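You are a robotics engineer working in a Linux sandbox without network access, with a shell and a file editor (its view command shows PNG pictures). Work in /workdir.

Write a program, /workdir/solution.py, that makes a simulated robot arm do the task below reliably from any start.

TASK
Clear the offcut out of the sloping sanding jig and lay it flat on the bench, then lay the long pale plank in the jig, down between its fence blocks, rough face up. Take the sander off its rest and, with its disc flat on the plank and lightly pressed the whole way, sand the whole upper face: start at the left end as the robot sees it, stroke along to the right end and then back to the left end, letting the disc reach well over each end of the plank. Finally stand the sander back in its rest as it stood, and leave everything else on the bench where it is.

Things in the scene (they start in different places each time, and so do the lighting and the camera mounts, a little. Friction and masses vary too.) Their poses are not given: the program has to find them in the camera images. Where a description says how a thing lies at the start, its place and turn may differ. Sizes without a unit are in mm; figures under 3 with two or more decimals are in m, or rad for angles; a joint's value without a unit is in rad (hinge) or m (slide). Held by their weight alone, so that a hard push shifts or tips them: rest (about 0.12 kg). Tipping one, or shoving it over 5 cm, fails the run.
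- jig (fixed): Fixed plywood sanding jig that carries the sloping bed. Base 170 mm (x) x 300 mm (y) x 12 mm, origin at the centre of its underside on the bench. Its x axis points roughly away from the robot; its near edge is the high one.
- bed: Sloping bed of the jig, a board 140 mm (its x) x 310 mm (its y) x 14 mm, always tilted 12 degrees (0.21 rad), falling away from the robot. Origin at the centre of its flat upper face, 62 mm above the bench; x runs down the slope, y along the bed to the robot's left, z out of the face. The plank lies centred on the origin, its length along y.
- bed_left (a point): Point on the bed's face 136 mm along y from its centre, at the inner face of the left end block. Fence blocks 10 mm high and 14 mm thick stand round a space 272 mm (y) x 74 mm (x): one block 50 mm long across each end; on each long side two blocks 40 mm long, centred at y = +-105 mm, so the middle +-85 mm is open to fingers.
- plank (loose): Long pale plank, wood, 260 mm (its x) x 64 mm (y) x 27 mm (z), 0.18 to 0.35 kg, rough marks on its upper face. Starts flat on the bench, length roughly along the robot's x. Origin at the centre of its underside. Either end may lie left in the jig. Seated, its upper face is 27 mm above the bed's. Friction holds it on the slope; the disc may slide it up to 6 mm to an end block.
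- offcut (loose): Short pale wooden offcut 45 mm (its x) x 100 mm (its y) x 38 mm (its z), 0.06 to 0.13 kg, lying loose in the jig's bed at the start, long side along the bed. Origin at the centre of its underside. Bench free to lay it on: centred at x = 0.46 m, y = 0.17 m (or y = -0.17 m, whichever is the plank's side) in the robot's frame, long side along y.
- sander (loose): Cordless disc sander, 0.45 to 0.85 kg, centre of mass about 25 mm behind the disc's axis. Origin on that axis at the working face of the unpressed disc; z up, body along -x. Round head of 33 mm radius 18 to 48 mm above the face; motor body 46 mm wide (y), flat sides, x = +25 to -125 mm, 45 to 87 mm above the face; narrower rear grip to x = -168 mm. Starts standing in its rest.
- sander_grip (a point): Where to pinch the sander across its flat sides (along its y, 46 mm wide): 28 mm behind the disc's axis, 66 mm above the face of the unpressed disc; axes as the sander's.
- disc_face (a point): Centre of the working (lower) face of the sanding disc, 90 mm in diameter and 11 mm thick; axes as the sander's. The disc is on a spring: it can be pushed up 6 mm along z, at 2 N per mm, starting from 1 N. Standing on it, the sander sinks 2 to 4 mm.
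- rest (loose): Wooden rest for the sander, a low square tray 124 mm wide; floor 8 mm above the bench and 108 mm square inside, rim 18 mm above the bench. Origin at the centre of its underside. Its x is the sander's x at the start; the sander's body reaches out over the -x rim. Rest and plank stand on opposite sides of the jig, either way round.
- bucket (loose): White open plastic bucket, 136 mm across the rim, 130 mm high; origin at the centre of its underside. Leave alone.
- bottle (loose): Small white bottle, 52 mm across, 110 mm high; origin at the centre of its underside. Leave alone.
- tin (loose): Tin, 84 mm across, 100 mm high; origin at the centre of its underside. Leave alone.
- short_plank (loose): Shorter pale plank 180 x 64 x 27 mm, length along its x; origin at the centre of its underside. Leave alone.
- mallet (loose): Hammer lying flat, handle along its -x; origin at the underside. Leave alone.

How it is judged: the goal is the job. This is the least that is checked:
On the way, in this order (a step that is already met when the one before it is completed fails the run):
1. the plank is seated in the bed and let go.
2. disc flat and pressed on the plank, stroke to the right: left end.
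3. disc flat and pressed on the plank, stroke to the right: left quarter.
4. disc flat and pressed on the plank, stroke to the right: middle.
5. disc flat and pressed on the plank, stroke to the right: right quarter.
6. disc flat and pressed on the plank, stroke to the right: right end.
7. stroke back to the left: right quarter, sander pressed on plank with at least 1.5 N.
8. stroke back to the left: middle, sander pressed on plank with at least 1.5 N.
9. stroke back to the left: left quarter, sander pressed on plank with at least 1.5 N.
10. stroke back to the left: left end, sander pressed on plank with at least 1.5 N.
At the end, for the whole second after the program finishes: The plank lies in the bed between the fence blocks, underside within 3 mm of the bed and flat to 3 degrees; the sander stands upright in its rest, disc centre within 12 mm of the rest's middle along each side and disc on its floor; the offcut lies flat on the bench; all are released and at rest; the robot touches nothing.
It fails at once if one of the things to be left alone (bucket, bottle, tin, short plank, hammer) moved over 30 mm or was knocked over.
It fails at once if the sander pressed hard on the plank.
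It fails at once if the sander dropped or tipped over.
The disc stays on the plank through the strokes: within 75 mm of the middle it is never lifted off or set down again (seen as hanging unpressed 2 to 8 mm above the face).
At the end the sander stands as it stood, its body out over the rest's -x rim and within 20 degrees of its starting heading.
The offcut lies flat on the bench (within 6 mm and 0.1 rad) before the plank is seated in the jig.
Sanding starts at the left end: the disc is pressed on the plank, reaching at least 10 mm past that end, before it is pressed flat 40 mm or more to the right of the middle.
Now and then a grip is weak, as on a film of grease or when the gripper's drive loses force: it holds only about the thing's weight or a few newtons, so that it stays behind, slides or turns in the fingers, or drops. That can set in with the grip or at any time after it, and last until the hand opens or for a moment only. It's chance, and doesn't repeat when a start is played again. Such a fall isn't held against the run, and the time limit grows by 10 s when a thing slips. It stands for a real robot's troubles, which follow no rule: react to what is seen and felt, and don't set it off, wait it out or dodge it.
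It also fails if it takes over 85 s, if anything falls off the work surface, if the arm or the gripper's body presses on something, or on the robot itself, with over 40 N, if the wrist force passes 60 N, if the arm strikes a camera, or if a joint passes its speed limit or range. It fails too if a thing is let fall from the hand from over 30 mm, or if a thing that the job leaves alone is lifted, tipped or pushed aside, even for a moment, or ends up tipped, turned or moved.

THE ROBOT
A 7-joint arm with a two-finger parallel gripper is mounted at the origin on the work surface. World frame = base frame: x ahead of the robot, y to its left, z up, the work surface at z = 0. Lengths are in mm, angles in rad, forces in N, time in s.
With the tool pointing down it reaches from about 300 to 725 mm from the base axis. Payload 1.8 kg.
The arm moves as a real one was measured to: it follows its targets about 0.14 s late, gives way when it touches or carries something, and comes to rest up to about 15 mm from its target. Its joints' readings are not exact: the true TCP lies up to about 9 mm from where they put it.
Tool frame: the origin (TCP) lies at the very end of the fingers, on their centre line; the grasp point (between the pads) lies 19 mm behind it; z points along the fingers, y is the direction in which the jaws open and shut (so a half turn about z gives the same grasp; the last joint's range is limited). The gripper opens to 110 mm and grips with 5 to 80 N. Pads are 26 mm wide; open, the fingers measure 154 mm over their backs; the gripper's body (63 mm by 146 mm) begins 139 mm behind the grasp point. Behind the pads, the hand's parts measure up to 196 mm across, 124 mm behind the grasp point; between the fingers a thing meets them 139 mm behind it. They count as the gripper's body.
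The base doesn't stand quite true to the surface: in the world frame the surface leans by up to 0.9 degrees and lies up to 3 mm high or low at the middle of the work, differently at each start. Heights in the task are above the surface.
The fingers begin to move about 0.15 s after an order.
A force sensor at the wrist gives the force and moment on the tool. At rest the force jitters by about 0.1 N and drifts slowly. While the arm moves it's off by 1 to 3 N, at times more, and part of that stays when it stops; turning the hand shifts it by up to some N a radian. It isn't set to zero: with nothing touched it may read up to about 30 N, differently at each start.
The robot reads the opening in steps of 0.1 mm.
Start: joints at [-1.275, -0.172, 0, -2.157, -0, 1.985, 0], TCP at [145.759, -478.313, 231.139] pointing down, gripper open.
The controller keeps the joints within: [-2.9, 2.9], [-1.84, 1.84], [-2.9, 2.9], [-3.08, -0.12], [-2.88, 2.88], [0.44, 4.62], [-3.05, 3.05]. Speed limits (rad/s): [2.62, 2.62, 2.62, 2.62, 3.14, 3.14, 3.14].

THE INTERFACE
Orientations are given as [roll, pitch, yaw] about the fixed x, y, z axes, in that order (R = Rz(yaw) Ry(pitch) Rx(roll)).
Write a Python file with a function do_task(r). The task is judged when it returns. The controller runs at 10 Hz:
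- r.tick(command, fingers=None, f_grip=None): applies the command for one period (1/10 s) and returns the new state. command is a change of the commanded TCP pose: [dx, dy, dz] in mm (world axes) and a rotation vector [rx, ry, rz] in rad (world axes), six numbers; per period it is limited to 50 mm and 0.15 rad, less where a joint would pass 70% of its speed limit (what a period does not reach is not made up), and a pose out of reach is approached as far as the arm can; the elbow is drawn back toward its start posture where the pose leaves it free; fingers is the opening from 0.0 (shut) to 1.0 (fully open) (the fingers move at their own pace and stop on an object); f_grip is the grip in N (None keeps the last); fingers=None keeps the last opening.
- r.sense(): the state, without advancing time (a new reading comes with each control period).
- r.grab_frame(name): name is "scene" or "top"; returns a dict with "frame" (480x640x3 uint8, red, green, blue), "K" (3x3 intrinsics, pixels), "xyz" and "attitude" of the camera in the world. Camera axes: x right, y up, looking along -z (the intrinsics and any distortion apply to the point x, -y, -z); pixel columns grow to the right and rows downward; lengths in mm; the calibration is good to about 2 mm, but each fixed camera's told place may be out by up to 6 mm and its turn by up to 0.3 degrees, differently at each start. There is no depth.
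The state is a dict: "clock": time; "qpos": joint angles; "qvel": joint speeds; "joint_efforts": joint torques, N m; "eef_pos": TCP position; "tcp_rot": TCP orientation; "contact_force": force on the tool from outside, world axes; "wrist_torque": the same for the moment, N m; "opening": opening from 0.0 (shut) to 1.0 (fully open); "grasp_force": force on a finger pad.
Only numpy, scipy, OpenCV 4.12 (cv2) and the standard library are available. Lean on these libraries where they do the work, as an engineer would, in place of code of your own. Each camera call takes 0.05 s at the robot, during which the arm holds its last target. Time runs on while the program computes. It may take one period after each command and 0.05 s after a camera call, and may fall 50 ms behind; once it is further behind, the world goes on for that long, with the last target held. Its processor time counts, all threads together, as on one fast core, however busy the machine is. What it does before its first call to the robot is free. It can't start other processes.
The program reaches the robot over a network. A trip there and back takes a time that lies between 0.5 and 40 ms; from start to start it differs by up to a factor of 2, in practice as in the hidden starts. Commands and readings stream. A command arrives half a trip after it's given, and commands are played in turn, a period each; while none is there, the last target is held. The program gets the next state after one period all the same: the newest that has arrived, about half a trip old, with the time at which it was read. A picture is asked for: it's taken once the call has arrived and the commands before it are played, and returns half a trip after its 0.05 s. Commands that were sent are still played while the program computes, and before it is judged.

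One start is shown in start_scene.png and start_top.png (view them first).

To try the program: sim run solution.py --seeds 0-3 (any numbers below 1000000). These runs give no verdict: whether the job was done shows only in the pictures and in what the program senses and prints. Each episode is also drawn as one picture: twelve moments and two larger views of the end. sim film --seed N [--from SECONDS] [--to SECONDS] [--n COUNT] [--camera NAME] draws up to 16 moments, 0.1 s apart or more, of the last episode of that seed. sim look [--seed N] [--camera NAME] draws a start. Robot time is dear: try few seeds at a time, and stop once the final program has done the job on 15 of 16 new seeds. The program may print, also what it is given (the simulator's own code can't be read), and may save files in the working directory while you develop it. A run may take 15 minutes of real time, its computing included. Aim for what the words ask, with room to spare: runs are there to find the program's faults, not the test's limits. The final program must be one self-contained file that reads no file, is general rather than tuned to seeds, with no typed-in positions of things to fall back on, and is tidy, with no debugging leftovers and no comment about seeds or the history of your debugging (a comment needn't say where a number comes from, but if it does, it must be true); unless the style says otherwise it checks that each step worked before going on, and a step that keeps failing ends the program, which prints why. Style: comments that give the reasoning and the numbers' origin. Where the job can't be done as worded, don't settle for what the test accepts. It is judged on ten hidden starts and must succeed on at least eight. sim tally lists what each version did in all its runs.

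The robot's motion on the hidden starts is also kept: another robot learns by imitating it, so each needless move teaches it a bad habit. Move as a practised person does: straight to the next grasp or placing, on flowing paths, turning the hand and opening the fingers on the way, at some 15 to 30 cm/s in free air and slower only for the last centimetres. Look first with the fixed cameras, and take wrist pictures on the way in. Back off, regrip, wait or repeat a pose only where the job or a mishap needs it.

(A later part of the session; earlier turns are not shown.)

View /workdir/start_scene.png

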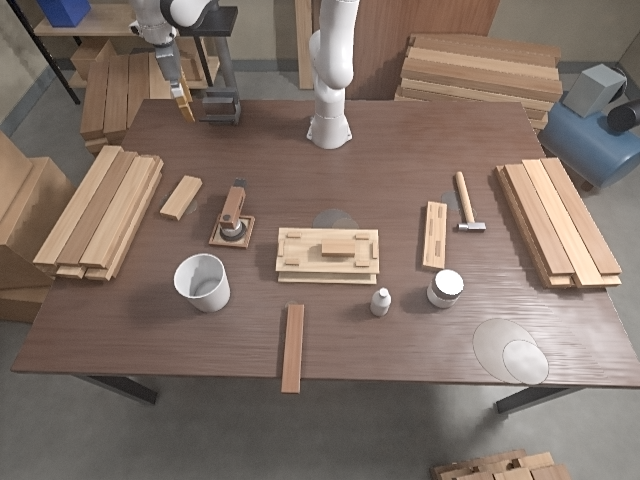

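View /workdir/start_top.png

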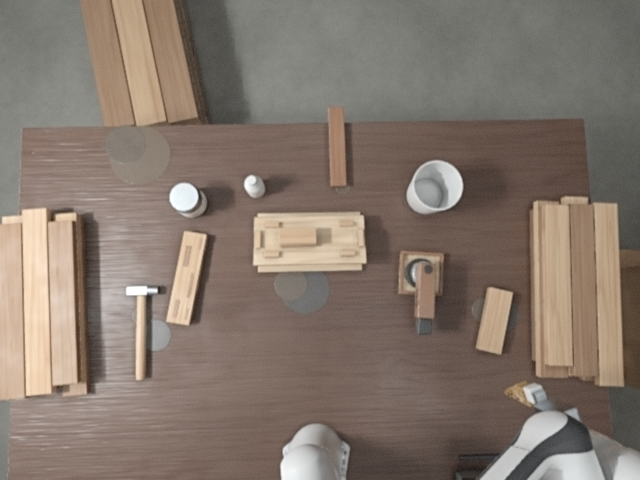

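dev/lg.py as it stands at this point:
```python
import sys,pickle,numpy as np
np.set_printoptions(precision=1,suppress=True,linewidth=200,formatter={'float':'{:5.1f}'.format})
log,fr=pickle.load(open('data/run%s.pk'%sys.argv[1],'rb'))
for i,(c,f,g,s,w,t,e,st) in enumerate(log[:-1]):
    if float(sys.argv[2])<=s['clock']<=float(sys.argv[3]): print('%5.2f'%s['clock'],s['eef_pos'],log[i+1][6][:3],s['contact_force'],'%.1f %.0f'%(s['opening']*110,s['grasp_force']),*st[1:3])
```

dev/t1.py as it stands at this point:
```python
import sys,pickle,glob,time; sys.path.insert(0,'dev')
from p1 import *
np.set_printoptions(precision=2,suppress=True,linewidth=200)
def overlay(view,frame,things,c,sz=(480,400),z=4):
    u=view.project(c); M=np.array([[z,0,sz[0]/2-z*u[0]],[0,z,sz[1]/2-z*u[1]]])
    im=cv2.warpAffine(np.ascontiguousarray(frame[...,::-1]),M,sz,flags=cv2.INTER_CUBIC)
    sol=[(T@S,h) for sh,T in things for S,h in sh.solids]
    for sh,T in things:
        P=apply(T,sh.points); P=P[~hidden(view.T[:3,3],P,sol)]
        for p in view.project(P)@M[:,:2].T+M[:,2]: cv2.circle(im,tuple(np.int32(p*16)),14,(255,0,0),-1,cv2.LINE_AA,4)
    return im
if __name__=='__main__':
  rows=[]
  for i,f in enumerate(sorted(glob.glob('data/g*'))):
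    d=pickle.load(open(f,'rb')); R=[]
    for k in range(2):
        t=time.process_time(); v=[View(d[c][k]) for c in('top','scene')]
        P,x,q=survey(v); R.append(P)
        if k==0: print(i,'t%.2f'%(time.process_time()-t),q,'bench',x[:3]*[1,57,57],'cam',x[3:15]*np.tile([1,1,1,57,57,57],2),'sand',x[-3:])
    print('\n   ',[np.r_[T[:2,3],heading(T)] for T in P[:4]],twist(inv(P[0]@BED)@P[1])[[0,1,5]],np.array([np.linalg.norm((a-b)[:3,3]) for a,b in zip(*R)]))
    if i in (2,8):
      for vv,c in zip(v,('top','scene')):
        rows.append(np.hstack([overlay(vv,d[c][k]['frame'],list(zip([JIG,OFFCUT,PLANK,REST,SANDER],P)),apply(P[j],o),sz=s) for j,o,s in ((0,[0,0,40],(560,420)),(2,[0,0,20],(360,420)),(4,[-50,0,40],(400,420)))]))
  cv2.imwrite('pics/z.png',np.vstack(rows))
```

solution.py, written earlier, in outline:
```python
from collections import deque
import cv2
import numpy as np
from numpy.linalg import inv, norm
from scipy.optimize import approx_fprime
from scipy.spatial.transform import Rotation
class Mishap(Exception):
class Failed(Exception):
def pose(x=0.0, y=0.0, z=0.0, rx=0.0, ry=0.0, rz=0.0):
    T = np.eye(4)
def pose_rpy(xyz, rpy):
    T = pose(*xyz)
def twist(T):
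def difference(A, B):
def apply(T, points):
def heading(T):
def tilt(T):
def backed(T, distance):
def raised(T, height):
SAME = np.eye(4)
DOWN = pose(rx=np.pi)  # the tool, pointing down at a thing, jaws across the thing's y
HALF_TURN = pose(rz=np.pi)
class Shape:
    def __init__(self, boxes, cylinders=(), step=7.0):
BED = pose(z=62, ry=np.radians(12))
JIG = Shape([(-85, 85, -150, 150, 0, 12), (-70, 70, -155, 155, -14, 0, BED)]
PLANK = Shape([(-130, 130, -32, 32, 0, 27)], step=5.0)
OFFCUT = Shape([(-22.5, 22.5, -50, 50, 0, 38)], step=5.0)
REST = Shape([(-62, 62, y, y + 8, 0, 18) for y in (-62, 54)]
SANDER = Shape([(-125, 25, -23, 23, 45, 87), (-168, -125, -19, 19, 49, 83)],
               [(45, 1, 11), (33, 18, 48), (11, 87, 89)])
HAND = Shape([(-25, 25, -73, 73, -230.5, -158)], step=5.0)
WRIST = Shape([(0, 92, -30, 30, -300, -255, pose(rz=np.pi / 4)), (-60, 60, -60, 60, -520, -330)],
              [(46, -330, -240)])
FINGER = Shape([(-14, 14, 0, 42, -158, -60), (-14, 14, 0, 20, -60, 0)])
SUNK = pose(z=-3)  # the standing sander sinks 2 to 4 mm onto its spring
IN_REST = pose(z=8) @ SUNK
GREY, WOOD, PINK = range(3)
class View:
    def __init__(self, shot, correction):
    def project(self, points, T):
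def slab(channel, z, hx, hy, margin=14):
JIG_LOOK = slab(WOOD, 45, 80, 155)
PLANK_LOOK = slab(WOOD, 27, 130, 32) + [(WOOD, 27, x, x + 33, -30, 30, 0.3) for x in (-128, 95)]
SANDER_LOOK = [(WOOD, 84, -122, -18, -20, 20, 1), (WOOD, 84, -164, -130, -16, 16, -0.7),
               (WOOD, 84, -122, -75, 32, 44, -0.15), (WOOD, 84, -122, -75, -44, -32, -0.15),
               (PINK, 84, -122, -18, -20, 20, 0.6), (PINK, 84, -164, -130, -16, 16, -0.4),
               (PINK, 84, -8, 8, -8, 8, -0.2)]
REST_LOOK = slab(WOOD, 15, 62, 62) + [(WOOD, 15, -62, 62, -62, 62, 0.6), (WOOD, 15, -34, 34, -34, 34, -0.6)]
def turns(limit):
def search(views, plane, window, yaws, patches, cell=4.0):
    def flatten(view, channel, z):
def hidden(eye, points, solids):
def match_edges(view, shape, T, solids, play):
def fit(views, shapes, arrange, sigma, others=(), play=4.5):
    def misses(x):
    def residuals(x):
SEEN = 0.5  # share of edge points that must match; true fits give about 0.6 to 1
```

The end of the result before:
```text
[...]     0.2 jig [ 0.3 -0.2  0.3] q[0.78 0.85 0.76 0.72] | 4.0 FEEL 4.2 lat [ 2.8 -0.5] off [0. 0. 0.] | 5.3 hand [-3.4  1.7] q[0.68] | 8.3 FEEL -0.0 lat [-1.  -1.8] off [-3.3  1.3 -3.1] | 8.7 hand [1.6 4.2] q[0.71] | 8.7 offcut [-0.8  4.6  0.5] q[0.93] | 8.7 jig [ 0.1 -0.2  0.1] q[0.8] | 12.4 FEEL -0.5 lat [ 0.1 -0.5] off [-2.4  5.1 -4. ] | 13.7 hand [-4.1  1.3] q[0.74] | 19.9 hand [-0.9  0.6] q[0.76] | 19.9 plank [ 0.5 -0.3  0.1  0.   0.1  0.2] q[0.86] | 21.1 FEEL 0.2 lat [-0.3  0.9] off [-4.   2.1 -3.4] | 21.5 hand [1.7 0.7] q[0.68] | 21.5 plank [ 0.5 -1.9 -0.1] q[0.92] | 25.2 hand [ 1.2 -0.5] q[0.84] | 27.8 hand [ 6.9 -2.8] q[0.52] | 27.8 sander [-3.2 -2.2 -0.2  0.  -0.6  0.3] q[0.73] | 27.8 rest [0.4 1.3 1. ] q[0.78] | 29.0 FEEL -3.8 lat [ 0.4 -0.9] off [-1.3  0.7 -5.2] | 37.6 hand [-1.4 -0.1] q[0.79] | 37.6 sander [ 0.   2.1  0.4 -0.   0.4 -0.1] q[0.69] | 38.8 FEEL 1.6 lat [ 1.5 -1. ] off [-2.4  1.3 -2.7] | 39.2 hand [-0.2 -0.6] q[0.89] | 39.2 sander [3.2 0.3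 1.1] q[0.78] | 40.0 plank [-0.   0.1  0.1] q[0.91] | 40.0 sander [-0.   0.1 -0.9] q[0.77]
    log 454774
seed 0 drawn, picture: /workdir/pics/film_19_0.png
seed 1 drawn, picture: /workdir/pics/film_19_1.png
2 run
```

```bash
cd /workdir; python dev/lg.py 457103 2.6 5.4; echo;  python dev/lg.py 457103 23.5 33.5; echo; python dev/lg.py 454774 13.5 20 | awk 'NR%3==0'
cat > dev/hv.py <<'E'
import sys,pickle; sys.path.insert(0,'dev'); sys.path.insert(0,'.')
from t1 import overlay
from solution import *
np.set_printoptions(precision=2,suppress=True,linewidth=200)
def load(key):
    log,fr=pickle.load(open('data/run%s.pk'%key,'rb'))
    class R:
        i=0
        def sense(s): return fr[0][2]
        def grab_frame(s,n): s.i+=1; return fr[s.i-1][1]
    return Job(R()),log,fr
if __name__=='__main__':
  rows=[]
  for key in sys.argv[1:]:
    j,log,fr=load(key);ims=[]
    for n,f,s in fr[2:10]:
        T=pose_rpy(s['eef_pos'],s['tcp_rot']);v=View(f,j.corrections['scene']);T=pose(z=-4)@T
        x,q=fit([v],[HAND],lambda x:([pose(*x)@T],[SAME]),np.array([6,6]),[(WRIST,T)]);print(s['eef_pos'].round(),x,q)
        ims.append(overlay(v,f['frame'],[(HAND,pose(*x)@T)],apply(T,[0,0,-170]),sz=(420,400),z=5))
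    rows+=[np.hstack(ims[:4]),np.hstack(ims[4:])]
  cv2.imwrite('pics/z.png',np.vstack(rows))
E
python dev/hv.py 457103 454774
```

View /workdir/pics/z.png

```text
 2.67 [522.7 -61.3 143.9] [ -1.0  -1.0  -1.1] [  3.1   4.9  -8.4] 69.1 0 move travel
 2.77 [541.1 -41.4 139.2] [ -1.1  -0.6  -0.7] [  4.5   5.6  -9.6] 69.1 0 move travel
 2.88 [557.1 -24.0 133.0] [ -0.1   1.2   0.5] [  4.1   4.1  -7.3] 69.1 0 move travel
 2.98 [568.5 -10.7 124.3] [  1.4   3.2   2.1] [  4.8   4.6  -7.1] 69.1 0 move travel
 3.08 [574.0  -0.9 113.3] [  3.4   3.8   3.2] [  4.0   6.1  -6.7] 69.1 0 feel _f
 3.17 [575.6   6.0 102.1] [  4.1   2.3   2.6] [  3.0   4.8  -8.8] 69.1 0 feel _f
 3.27 [575.4   9.1  92.4] [  3.0   0.8   0.7] [  3.2   4.9  -7.6] 69.1 0 feel _f
 3.38 [574.1   9.3  84.6] [  2.4   0.9  -0.6] [  2.2   4.2  -8.5] 69.1 0 feel _f
 3.48 [573.0   8.2  79.2] [  2.3   2.2  -1.1] [  2.5   4.8  -8.3] 69.1 0 feel _f
 3.58 [572.9   7.2  75.7] [  1.6   3.3  -1.0] [  2.9   4.0  -7.9] 69.1 0 feel _f
 3.67 [573.4   7.1  72.4] [  0.6   3.6  -0.4] [  2.3   4.0  -7.9] 69.1 0 feel _f
 3.77 [573.7   7.6  69.4] [ -0.3   3.1  -0.1] [  2.2   3.3  -1.2] 68.9 4 feel _f
 3.88 [573.8   7.7  69.5] [  0.0   0.0   0.0] [  1.7   3.1  -2.0] 68.9 2 feel _f
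 3.98 [573.8   7.7  69.5] [ -0.3   3.0   0.2] [  1.6   3.4  -2.0] 68.9 3 move take
 4.08 [573.9   7.8  70.1] [ -0.3   2.9  -0.1] [  2.8   3.7  -6.4] 68.9 1 settle take
 4.17 [574.1   7.8  70.0] [ -0.4   2.8   0.7] [  2.2   3.4  -5.8] 69.1 1 settle take
 4.28 [574.1   7.9  70.1] [ -0.2   2.8   1.5] [  2.6   3.4  -6.3] 68.9 1 settle take
 4.38 [574.5   8.8  70.3] [ -0.4   1.8   2.3] [  2.5   4.3  -7.6] 69.1 0 settle take
 4.47 [574.6  10.3  70.3] [ -0.3   0.2   3.0] [  3.1   4.4  -7.8] 69.1 0 settle take
 4.58 [574.7  11.6  70.6] [ -0.3  -1.0   2.9] [  2.7   4.6  -8.1] 69.1 0 settle take
 4.67 [574.8  12.3  71.2] [ -0.5  -1.8   2.3] [  2.7   4.4  -8.1] 69.1 0 settle take
 4.78 [574.9  11.8  72.0] [ -0.6  -1.3   1.6] [  2.5   4.2  -7.8] 69.1 0 settle take
 4.88 [574.9  10.6  72.5] [ -0.5  -0.1   1.0] [  2.7   4.0  -7.9] 69.1 0 close take
 4.97 [574.8   9.7  72.5] [ -0.5   0.9   1.0] [  2.8   4.1  -8.1] 64.2 0 close take
 5.08 [574.8   9.5  72.5] [ -0.4   1.1   1.0] [  3.0   4.0  -8.6] 43.0 40 close take
 5.17 [574.7   9.6  72.5] [ -0.4   1.0   1.1] [  2.9   3.6  -7.6] 43.0 40 close take
 5.34 [574.8  10.2  72.6] [ -0.4   0.4   0.9] [  2.8   4.3  -8.9] 43.0 40 lift take

23.57 [505.4 244.2 189.4] [  2.8   3.0  -0.6] [  2.4   4.5 -13.7] 43.5 80 move travel
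23.68 [518.1 220.9 191.6] [  2.1   2.4  -1.0] [ -2.7   4.6 -13.8] 43.5 80 move travel
23.77 [531.4 197.8 193.5] [  0.7   1.6  -1.2] [  1.4   6.0 -11.5] 43.5 80 move travel
23.88 [544.4 174.5 194.9] [ -0.3   1.0  -0.9] [  1.6   4.2 -13.0] 43.5 80 move travel
23.98 [556.5 151.2 195.7] [ -0.5   0.4   0.0] [  3.2   2.4 -13.1] 43.5 80 move travel
24.07 [567.0 129.3 195.2] [  0.1  -0.0   1.2] [  1.6   5.2 -15.0] 43.5 80 move travel
24.18 [574.4 111.5 192.3] [  0.9  -0.0   1.8] [  2.3   2.8 -12.5] 43.5 80 settle sand
24.27 [578.2  99.3 187.0] [  1.7   0.4   1.5] [  3.0   2.5 -12.1] 43.5 80 settle sand
24.38 [578.5  93.4 181.5] [  2.8   0.6   0.1] [  1.2   3.4 -13.3] 43.5 80 settle sand
24.48 [578.4  92.9 176.4] [  2.4  -0.2  -1.1] [  0.6   3.7 -13.3] 43.5 80 settle sand
24.57 [577.8  93.9 172.9] [  2.2  -1.1  -1.2] [  1.2   4.2 -13.9] 43.5 80 settle sand
24.74 [577.1  94.8 170.8] [  2.7  -2.0  -0.0] [  0.8   4.0 -13.2] 43.5 80 feel _f
24.84 [576.9  94.8 170.2] [  2.8  -1.9   0.4] [  1.6   4.6 -13.2] 43.5 80 feel _f
24.94 [577.5  94.3 169.8] [  2.1  -1.4   0.1] [  1.1   4.6 -13.6] 43.5 80 feel _f
25.04 [579.0  93.6 169.3] [  0.3  -0.8  -0.8] [  1.5   3.9 -13.3] 43.5 80 feel _f
25.14 [579.9  93.1 167.7] [ -0.9  -0.3  -1.3] [  1.3   3.6 -12.5] 43.5 80 feel _f
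25.24 [579.1  93.1 164.5] [ -0.7  -0.3  -0.7] [  1.9   2.9 -12.6] 43.5 80 feel _f
25.34 [577.3  93.6 160.7] [  0.6  -0.8   0.4] [  0.3   3.9 -13.2] 43.5 80 feel _f
25.44 [575.7  94.3 157.3] [  1.7  -1.6   1.0] [  1.0   4.4 -13.7] 43.5 80 feel _f
25.54 [575.0  94.8 154.8] [  1.9  -2.1   0.7] [  1.3   4.2 -13.5] 43.5 80 feel _f
25.64 [575.1  94.7 153.1] [  1.3  -2.1  -0.4] [  1.0   4.6 -11.4] 43.5 80 feel _f
25.74 [575.7  94.3 152.8] [  0.1  -1.7  -2.8] [  1.2   4.6  -9.8] 43.5 80 feel _f
25.84 [576.3  94.0 152.0] [  0.0   0.0   0.0] [  1.3   4.1  -8.7] 43.5 80 feel _f
25.94 [576.1  93.9 150.5] [  0.3  -1.6   1.4] [  2.1   3.9  -6.5] 43.5 80 press sand
26.04 [575.6  94.0 148.4] [  0.6  -1.6   3.2] [  2.8   4.0  -3.0] 43.5 80 press sand
26.14 [575.9  94.1 147.9] [  0.3  -1.7   3.2] [  2.0   4.2  -2.5] 43.5 80 press sand
26.24 [576.3  94.0 149.2] [ -0.1  -1.6   2.0] [  1.0   4.5  -3.4] 43.5 80 press sand
26.34 [576.4  93.5 149.3] [ -0.2  -1.8   2.0] [  2.4   5.7  -4.7] 43.5 80 press sand
26.44 [576.8  91.4 149.3] [ -0.9  -2.0   2.3] [  2.9   5.7  -5.1] 43.5 80 press sand
26.54 [577.7  86.0 148.8] [ -2.4  -1.4   3.0] [  3.3   6.8  -5.1] 43.5 80 press sand
26.64 [578.6  77.8 147.8] [ -4.2  -0.3   4.0] [  3.0   7.1  -4.0] 43.5 80 press sand
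26.74 [578.7  68.4 147.6] [ -5.4   0.2   4.4] [  2.9   5.2  -4.6] 43.5 80 press sand
26.84 [577.4  58.9 148.0] [ -5.4   0.2   4.0] [  1.5   5.5  -5.4] 43.5 80 press sand
26.94 [574.9  49.7 148.5] [ -4.1  -0.0   3.6] [  3.2   5.8  -5.6] 43.5 80 press sand
27.04 [572.2  40.5 148.8] [ -2.6  -0.4   3.4] [  2.7   5.0  -5.1] 43.5 80 press sand
27.14 [569.7  31.3 149.1] [ -1.4  -0.6   3.2] [  3.6   5.1  -6.5] 43.5 80 press sand
27.24 [567.6  21.7 149.4] [ -0.5  -0.5   2.9] [  2.9   5.7  -6.8] 43.5 80 press sand
27.34 [565.8  11.8 149.5] [  0.1  -0.1   2.8] [  2.9   6.5  -6.9] 43.5 80 press sand
27.44 [564.6   1.9 149.5] [  0.1   0.3   2.9] [  2.6   5.2  -6.9] 43.5 80 press sand
27.54 [563.6  -7.7 149.4] [ -0.1   0.4   2.9] [  3.4   5.4  -7.4] 43.5 80 press sand
27.64 [562.5 -17.1 149.4] [ -0.3   0.3   2.9] [  2.2   5.7  -6.5] 43.5 80 press sand
27.74 [561.1 -26.3 149.5] [ -0.1   0.0   2.7] [  2.4   5.3  -7.3] 43.5 80 press sand
27.84 [559.6 -35.6 149.7] [  0.1  -0.1   2.5] [  1.9   5.3  -7.3] 43.5 80 press sand
27.94 [558.2 -45.2 149.7] [  0.2  -0.0   2.4] [  2.0   4.3  -8.0] 43.5 80 press sand
28.04 [557.0 -54.9 149.7] [  0.2   0.2   2.4] [  3.0   4.9  -7.2] 43.5 80 press sand
28.14 [555.9 -64.7 149.7] [  0.1   0.5   2.3] [  3.4   5.9  -9.5] 43.5 80 press sand
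28.24 [554.7 -74.2 149.7] [  0.0   0.5   2.2] [  1.8   4.9  -9.5] 43.5 80 press sand
28.34 [553.3 -83.6 149.8] [  0.1   0.4   2.1] [  2.0   5.9  -8.8] 43.5 80 press sand
28.44 [551.9 -92.8 149.8] [  0.2   0.2   1.9] [  1.2   4.4  -8.9] 43.5 80 press sand
28.54 [550.5 -102.1 149.9] [  0.4  -0.1   1.6] [  2.2   4.7  -9.4] 43.5 80 press sand
28.64 [548.9 -111.4 149.9] [  0.8  -0.2   1.4] [  2.2   5.0  -9.5] 43.5 80 press sand
28.74 [547.0 -120.6 150.0] [  1.3  -0.5   1.2] [  1.4   5.2  -8.6] 43.5 80 press sand
28.84 [545.2 -129.0 150.0] [  1.9  -1.0   1.0] [  1.9   3.6  -9.6] 43.5 80 press sand
28.94 [543.9 -135.4 150.2] [  2.3  -1.8   0.6] [  2.5   5.0  -8.8] 43.5 80 press sand
29.04 [543.1 -139.5 150.5] [  2.4  -2.3   0.2] [  2.2   4.4  -9.7] 43.5 80 press sand
29.14 [542.8 -141.0 150.5] [  2.5  -2.6   0.1] [  2.3   4.0  -9.7] 43.5 80 press sand
29.24 [542.9 -140.6 150.5] [  2.6  -1.2  -0.0] [  1.5   2.5 -10.0] 43.5 80 press sand
29.34 [543.5 -138.0 150.4] [  2.6   0.9  -0.0] [  1.6   3.0  -9.2] 43.5 80 press sand
29.44 [545.3 -131.2 150.2] [  1.7   1.3   0.0] [  1.6   2.8  -8.9] 43.5 80 press sand
29.54 [547.7 -121.6 150.0] [  0.5   0.5   0.2] [  1.4   4.2 -10.3] 43.5 80 press sand
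29.64 [550.0 -111.2 149.9] [ -0.6  -0.4   0.3] [  1.8   3.7 -10.6] 43.5 80 press sand
29.74 [551.9 -101.0 149.6] [ -1.3  -1.1   0.5] [  2.5   3.9  -9.2] 43.5 80 press sand
29.84 [553.6 -91.9 149.3] [ -1.7  -0.7   0.6] [  2.1   3.5  -8.9] 43.5 80 press sand
29.94 [555.1 -83.7 149.2] [ -2.0   0.6   0.6] [  2.7   3.7  -8.9] 43.5 80 press sand
30.04 [556.2 -75.7 149.2] [ -2.0   2.0   0.5] [  2.2   2.2  -8.6] 43.5 80 press sand
30.14 [557.4 -67.2 149.4] [ -1.9   2.9   0.3] [  1.6   2.3  -7.3] 43.5 80 press sand
30.24 [558.5 -57.7 149.5] [ -1.7   2.9   0.2] [  2.9   2.3  -9.4] 43.5 80 press sand
30.34 [559.4 -47.5 149.5] [ -1.5   2.2   0.2] [  2.8   2.8  -8.7] 43.5 80 press sand
30.44 [560.2 -37.0 149.5] [ -1.0   1.2   0.2] [  3.2   1.9  -8.1] 43.5 80 press sand
30.54 [560.9 -27.0 149.5] [ -0.4   0.7   0.2] [  2.6   2.5  -6.8] 43.5 80 press sand
30.64 [561.5 -18.0 149.7] [  0.2   1.1  -0.0] [  1.7   2.4  -7.9] 43.5 80 press sand
30.74 [562.5  -9.4 150.4] [  0.5   2.0  -0.7] [  1.5   3.7  -8.3] 43.5 80 press sand
30.84 [563.3   0.0 150.9] [  1.0   2.1  -1.2] [  2.4   3.0  -9.2] 43.5 80 press sand
30.94 [564.0  10.2 151.0] [  1.5   1.4  -1.3] [  1.7   2.0  -7.2] 43.5 80 press sand
31.04 [565.5  20.4 150.8] [  1.2   0.6  -1.0] [  1.9   3.1  -9.0] 43.5 80 press sand
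31.14 [567.8  30.1 150.6] [  0.2   0.5  -0.9] [  1.7   3.0  -7.7] 43.5 80 press sand
31.24 [569.7  39.3 150.5] [ -0.5   0.7  -0.8] [  2.8   3.6  -8.4] 43.5 80 press sand
31.34 [571.3  48.3 150.4] [ -0.8   1.2  -0.7] [  2.0   2.5  -7.5] 43.5 80 press sand
31.44 [572.6  57.4 150.4] [ -0.9   1.6  -0.6] [  1.9   2.0  -7.0] 43.5 80 press sand
31.54 [573.9  66.6 150.4] [ -1.0   1.8  -0.7] [  2.8   2.7  -6.8] 43.5 80 press sand
31.64 [575.0  75.6 150.5] [ -0.9   1.8  -0.7] [  2.2   3.7  -7.3] 43.5 80 press sand
31.74 [575.6  82.8 150.6] [ -0.5   1.6  -0.8] [  2.5   4.2  -7.3] 43.5 80 press sand
31.84 [575.9  87.5 150.7] [ -0.2   1.7  -0.8] [  2.6   3.7  -7.6] 43.5 80 press sand
31.94 [576.1  89.4 151.4] [ -0.0   2.8  -1.4] [  2.0   3.1 -10.3] 43.5 80 lift sand
32.04 [576.5  90.8 156.2] [ -0.3   1.2  -5.7] [  1.5   5.0 -13.8] 43.5 80 lift sand
32.14 [577.2  92.3 162.6] [ -0.5  -0.6  -9.6] [  0.4   4.6 -12.4] 43.5 80 lift sand
32.24 [578.8  92.8 168.3] [ -1.1  -1.7 -10.3] [  1.2   4.6 -13.8] 43.5 80 lift sand
32.34 [580.4  92.9 173.3] [ -1.2  -2.7  -7.9] [  1.7   3.9 -14.2] 43.5 80 lift sand
32.44 [581.2  92.4 179.0] [ -0.1  -3.4  -4.3] [  0.8   4.1 -12.9] 43.5 80 move travel
32.54 [581.2  93.2 185.2] [  1.0  -3.8  -1.3] [  2.2   3.3 -12.7] 43.5 80 move travel
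32.64 [579.0  98.3 191.8] [  1.7  -3.8  -0.9] [  3.1   2.0 -13.1] 43.5 80 move travel
32.74 [573.3 109.9 198.4] [  2.3  -3.9  -3.4] [  3.0   2.7 -12.0] 43.5 80 move travel
32.84 [564.2 128.7 202.7] [  2.8  -4.9  -6.5] [  2.6   1.6 -12.3] 43.5 80 move travel
32.94 [552.2 152.6 203.1] [  3.5  -6.3  -7.8] [  1.3   3.2 -13.5] 43.5 80 move travel
33.04 [538.9 177.5 199.6] [  4.5  -7.0  -5.9] [  1.4   4.5 -13.6] 43.5 80 move travel
33.14 [526.0 200.8 193.9] [  5.3  -6.1  -1.9] [  2.9   5.4 -14.8] 43.5 80 move travel
33.24 [514.3 222.3 188.5] [  4.8  -3.6   1.8] [  3.1   5.0 -15.0] 43.5 80 move travel
33.34 [504.0 243.7 185.3] [  2.8  -0.8   3.4] [  2.4   2.7 -13.0] 43.5 80 move travel
33.44 [494.1 266.5 184.5] [  0.5   0.6   2.5] [  1.7   3.1 -13.4] 43.5 80 move travel

13.86 [473.9 -285.9  10.3] [ -1.3  -0.6  -0.4] [ -0.1  -4.0  -6.5] 61.4 60 lift take
14.16 [473.0 -284.9  30.1] [ -0.1  -1.5  -5.3] [  0.0  -3.4  -4.1] 61.4 60 lift take
14.46 [469.8 -286.0  59.3] [  1.2  -0.3  -2.1] [ -0.4  -2.3  -6.7] 61.4 60 move seat_plank
14.76 [457.4 -284.1 106.7] [ -0.8   0.5  -3.6] [  0.2  -4.3  -4.1] 61.4 60 move travel
15.06 [456.9 -263.5 117.5] [ -0.8  -3.0   2.1] [  0.0  -3.3  -4.5] 61.4 60 move travel
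15.36 [464.7 -243.1 118.3] [ -0.0   0.1   1.4] [  0.3  -5.6  -5.2] 61.4 60 move travel
15.66 [473.7 -218.9 120.4] [ -0.4  -0.6  -0.6] [ -0.8  -3.3  -5.5] 61.4 60 move travel
15.96 [481.3 -196.2 118.6] [  0.6   0.2   1.5] [  0.1  -5.0  -4.3] 61.4 60 move travel
16.26 [490.8 -173.2 120.2] [ -0.2   0.6  -0.0] [  0.9  -3.9  -4.8] 61.4 60 move travel
16.56 [498.9 -148.9 120.4] [  0.2  -0.2  -0.0] [  0.6  -4.6  -6.5] 61.4 60 move travel
16.86 [505.7 -126.5 121.9] [  2.0   0.8  -1.3] [  1.2  -4.6  -6.4] 61.4 60 move travel
17.16 [515.8 -102.3 123.1] [  0.6   0.1  -2.5] [  1.5  -2.9  -4.8] 61.4 60 move travel
17.46 [524.9 -79.1 119.6] [  0.1   0.3   1.2] [  1.3  -4.3  -4.6] 61.4 60 move travel
17.76 [533.8 -55.6 121.8] [ -0.2   0.4  -0.8] [  0.7  -3.7  -4.6] 61.4 60 move travel
18.06 [542.6 -30.1 121.5] [ -0.4  -1.7  -0.3] [  1.5  -2.1  -4.9] 61.4 60 move travel
18.36 [551.2  -8.1 120.7] [ -0.4  -0.2   0.7] [  1.0  -3.7  -5.0] 61.4 60 move travel
18.66 [559.8  15.5 121.7] [ -0.4  -0.3  -0.2] [  0.5  -3.8  -5.4] 61.4 60 move travel
18.96 [568.2  38.9 121.2] [ -0.2  -0.3   0.4] [  0.4  -2.9  -5.5] 61.4 60 move travel
19.26 [576.9  62.2 121.4] [ -0.3  -0.1   0.4] [  1.2  -4.2  -5.2] 61.4 60 move travel
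19.56 [578.8  77.7 111.0] [  1.6   1.0  -0.2] [  0.5  -2.8  -5.1] 61.4 60 settle seat_plank
19.86 [575.1  79.2  91.3] [  1.8   1.3  -0.5] [ -0.4  -3.3  -5.9] 61.4 60 settle seat_plank
[575.  10.  72.] [-1.64 -3.02] [0.63]
Traceback (most recent call last):
  File "/workdir/dev/hv.py", line 19, in <module>
    ims.append(overlay(v,f['frame'],[(HAND,pose(*x)@T)],apply(T,[0,0,-170]),sz=(420,400),z=5))
               ~~~~~~~^^^^^^^^^^^^^^^^^^^^^^^^^^^^^^^^^^^^^^^^^^^^^^^^^^^^^^^^^^^^^^^^^^^^^^^
  File "/workdir/dev/t1.py", line 5, in overlay
    u=view.project(c); M=np.array([[z,0,sz[0]/2-z*u[0]],[0,z,sz[1]/2-z*u[1]]])
TypeError: View.project() missing 1 required positional argument: 'T'
```

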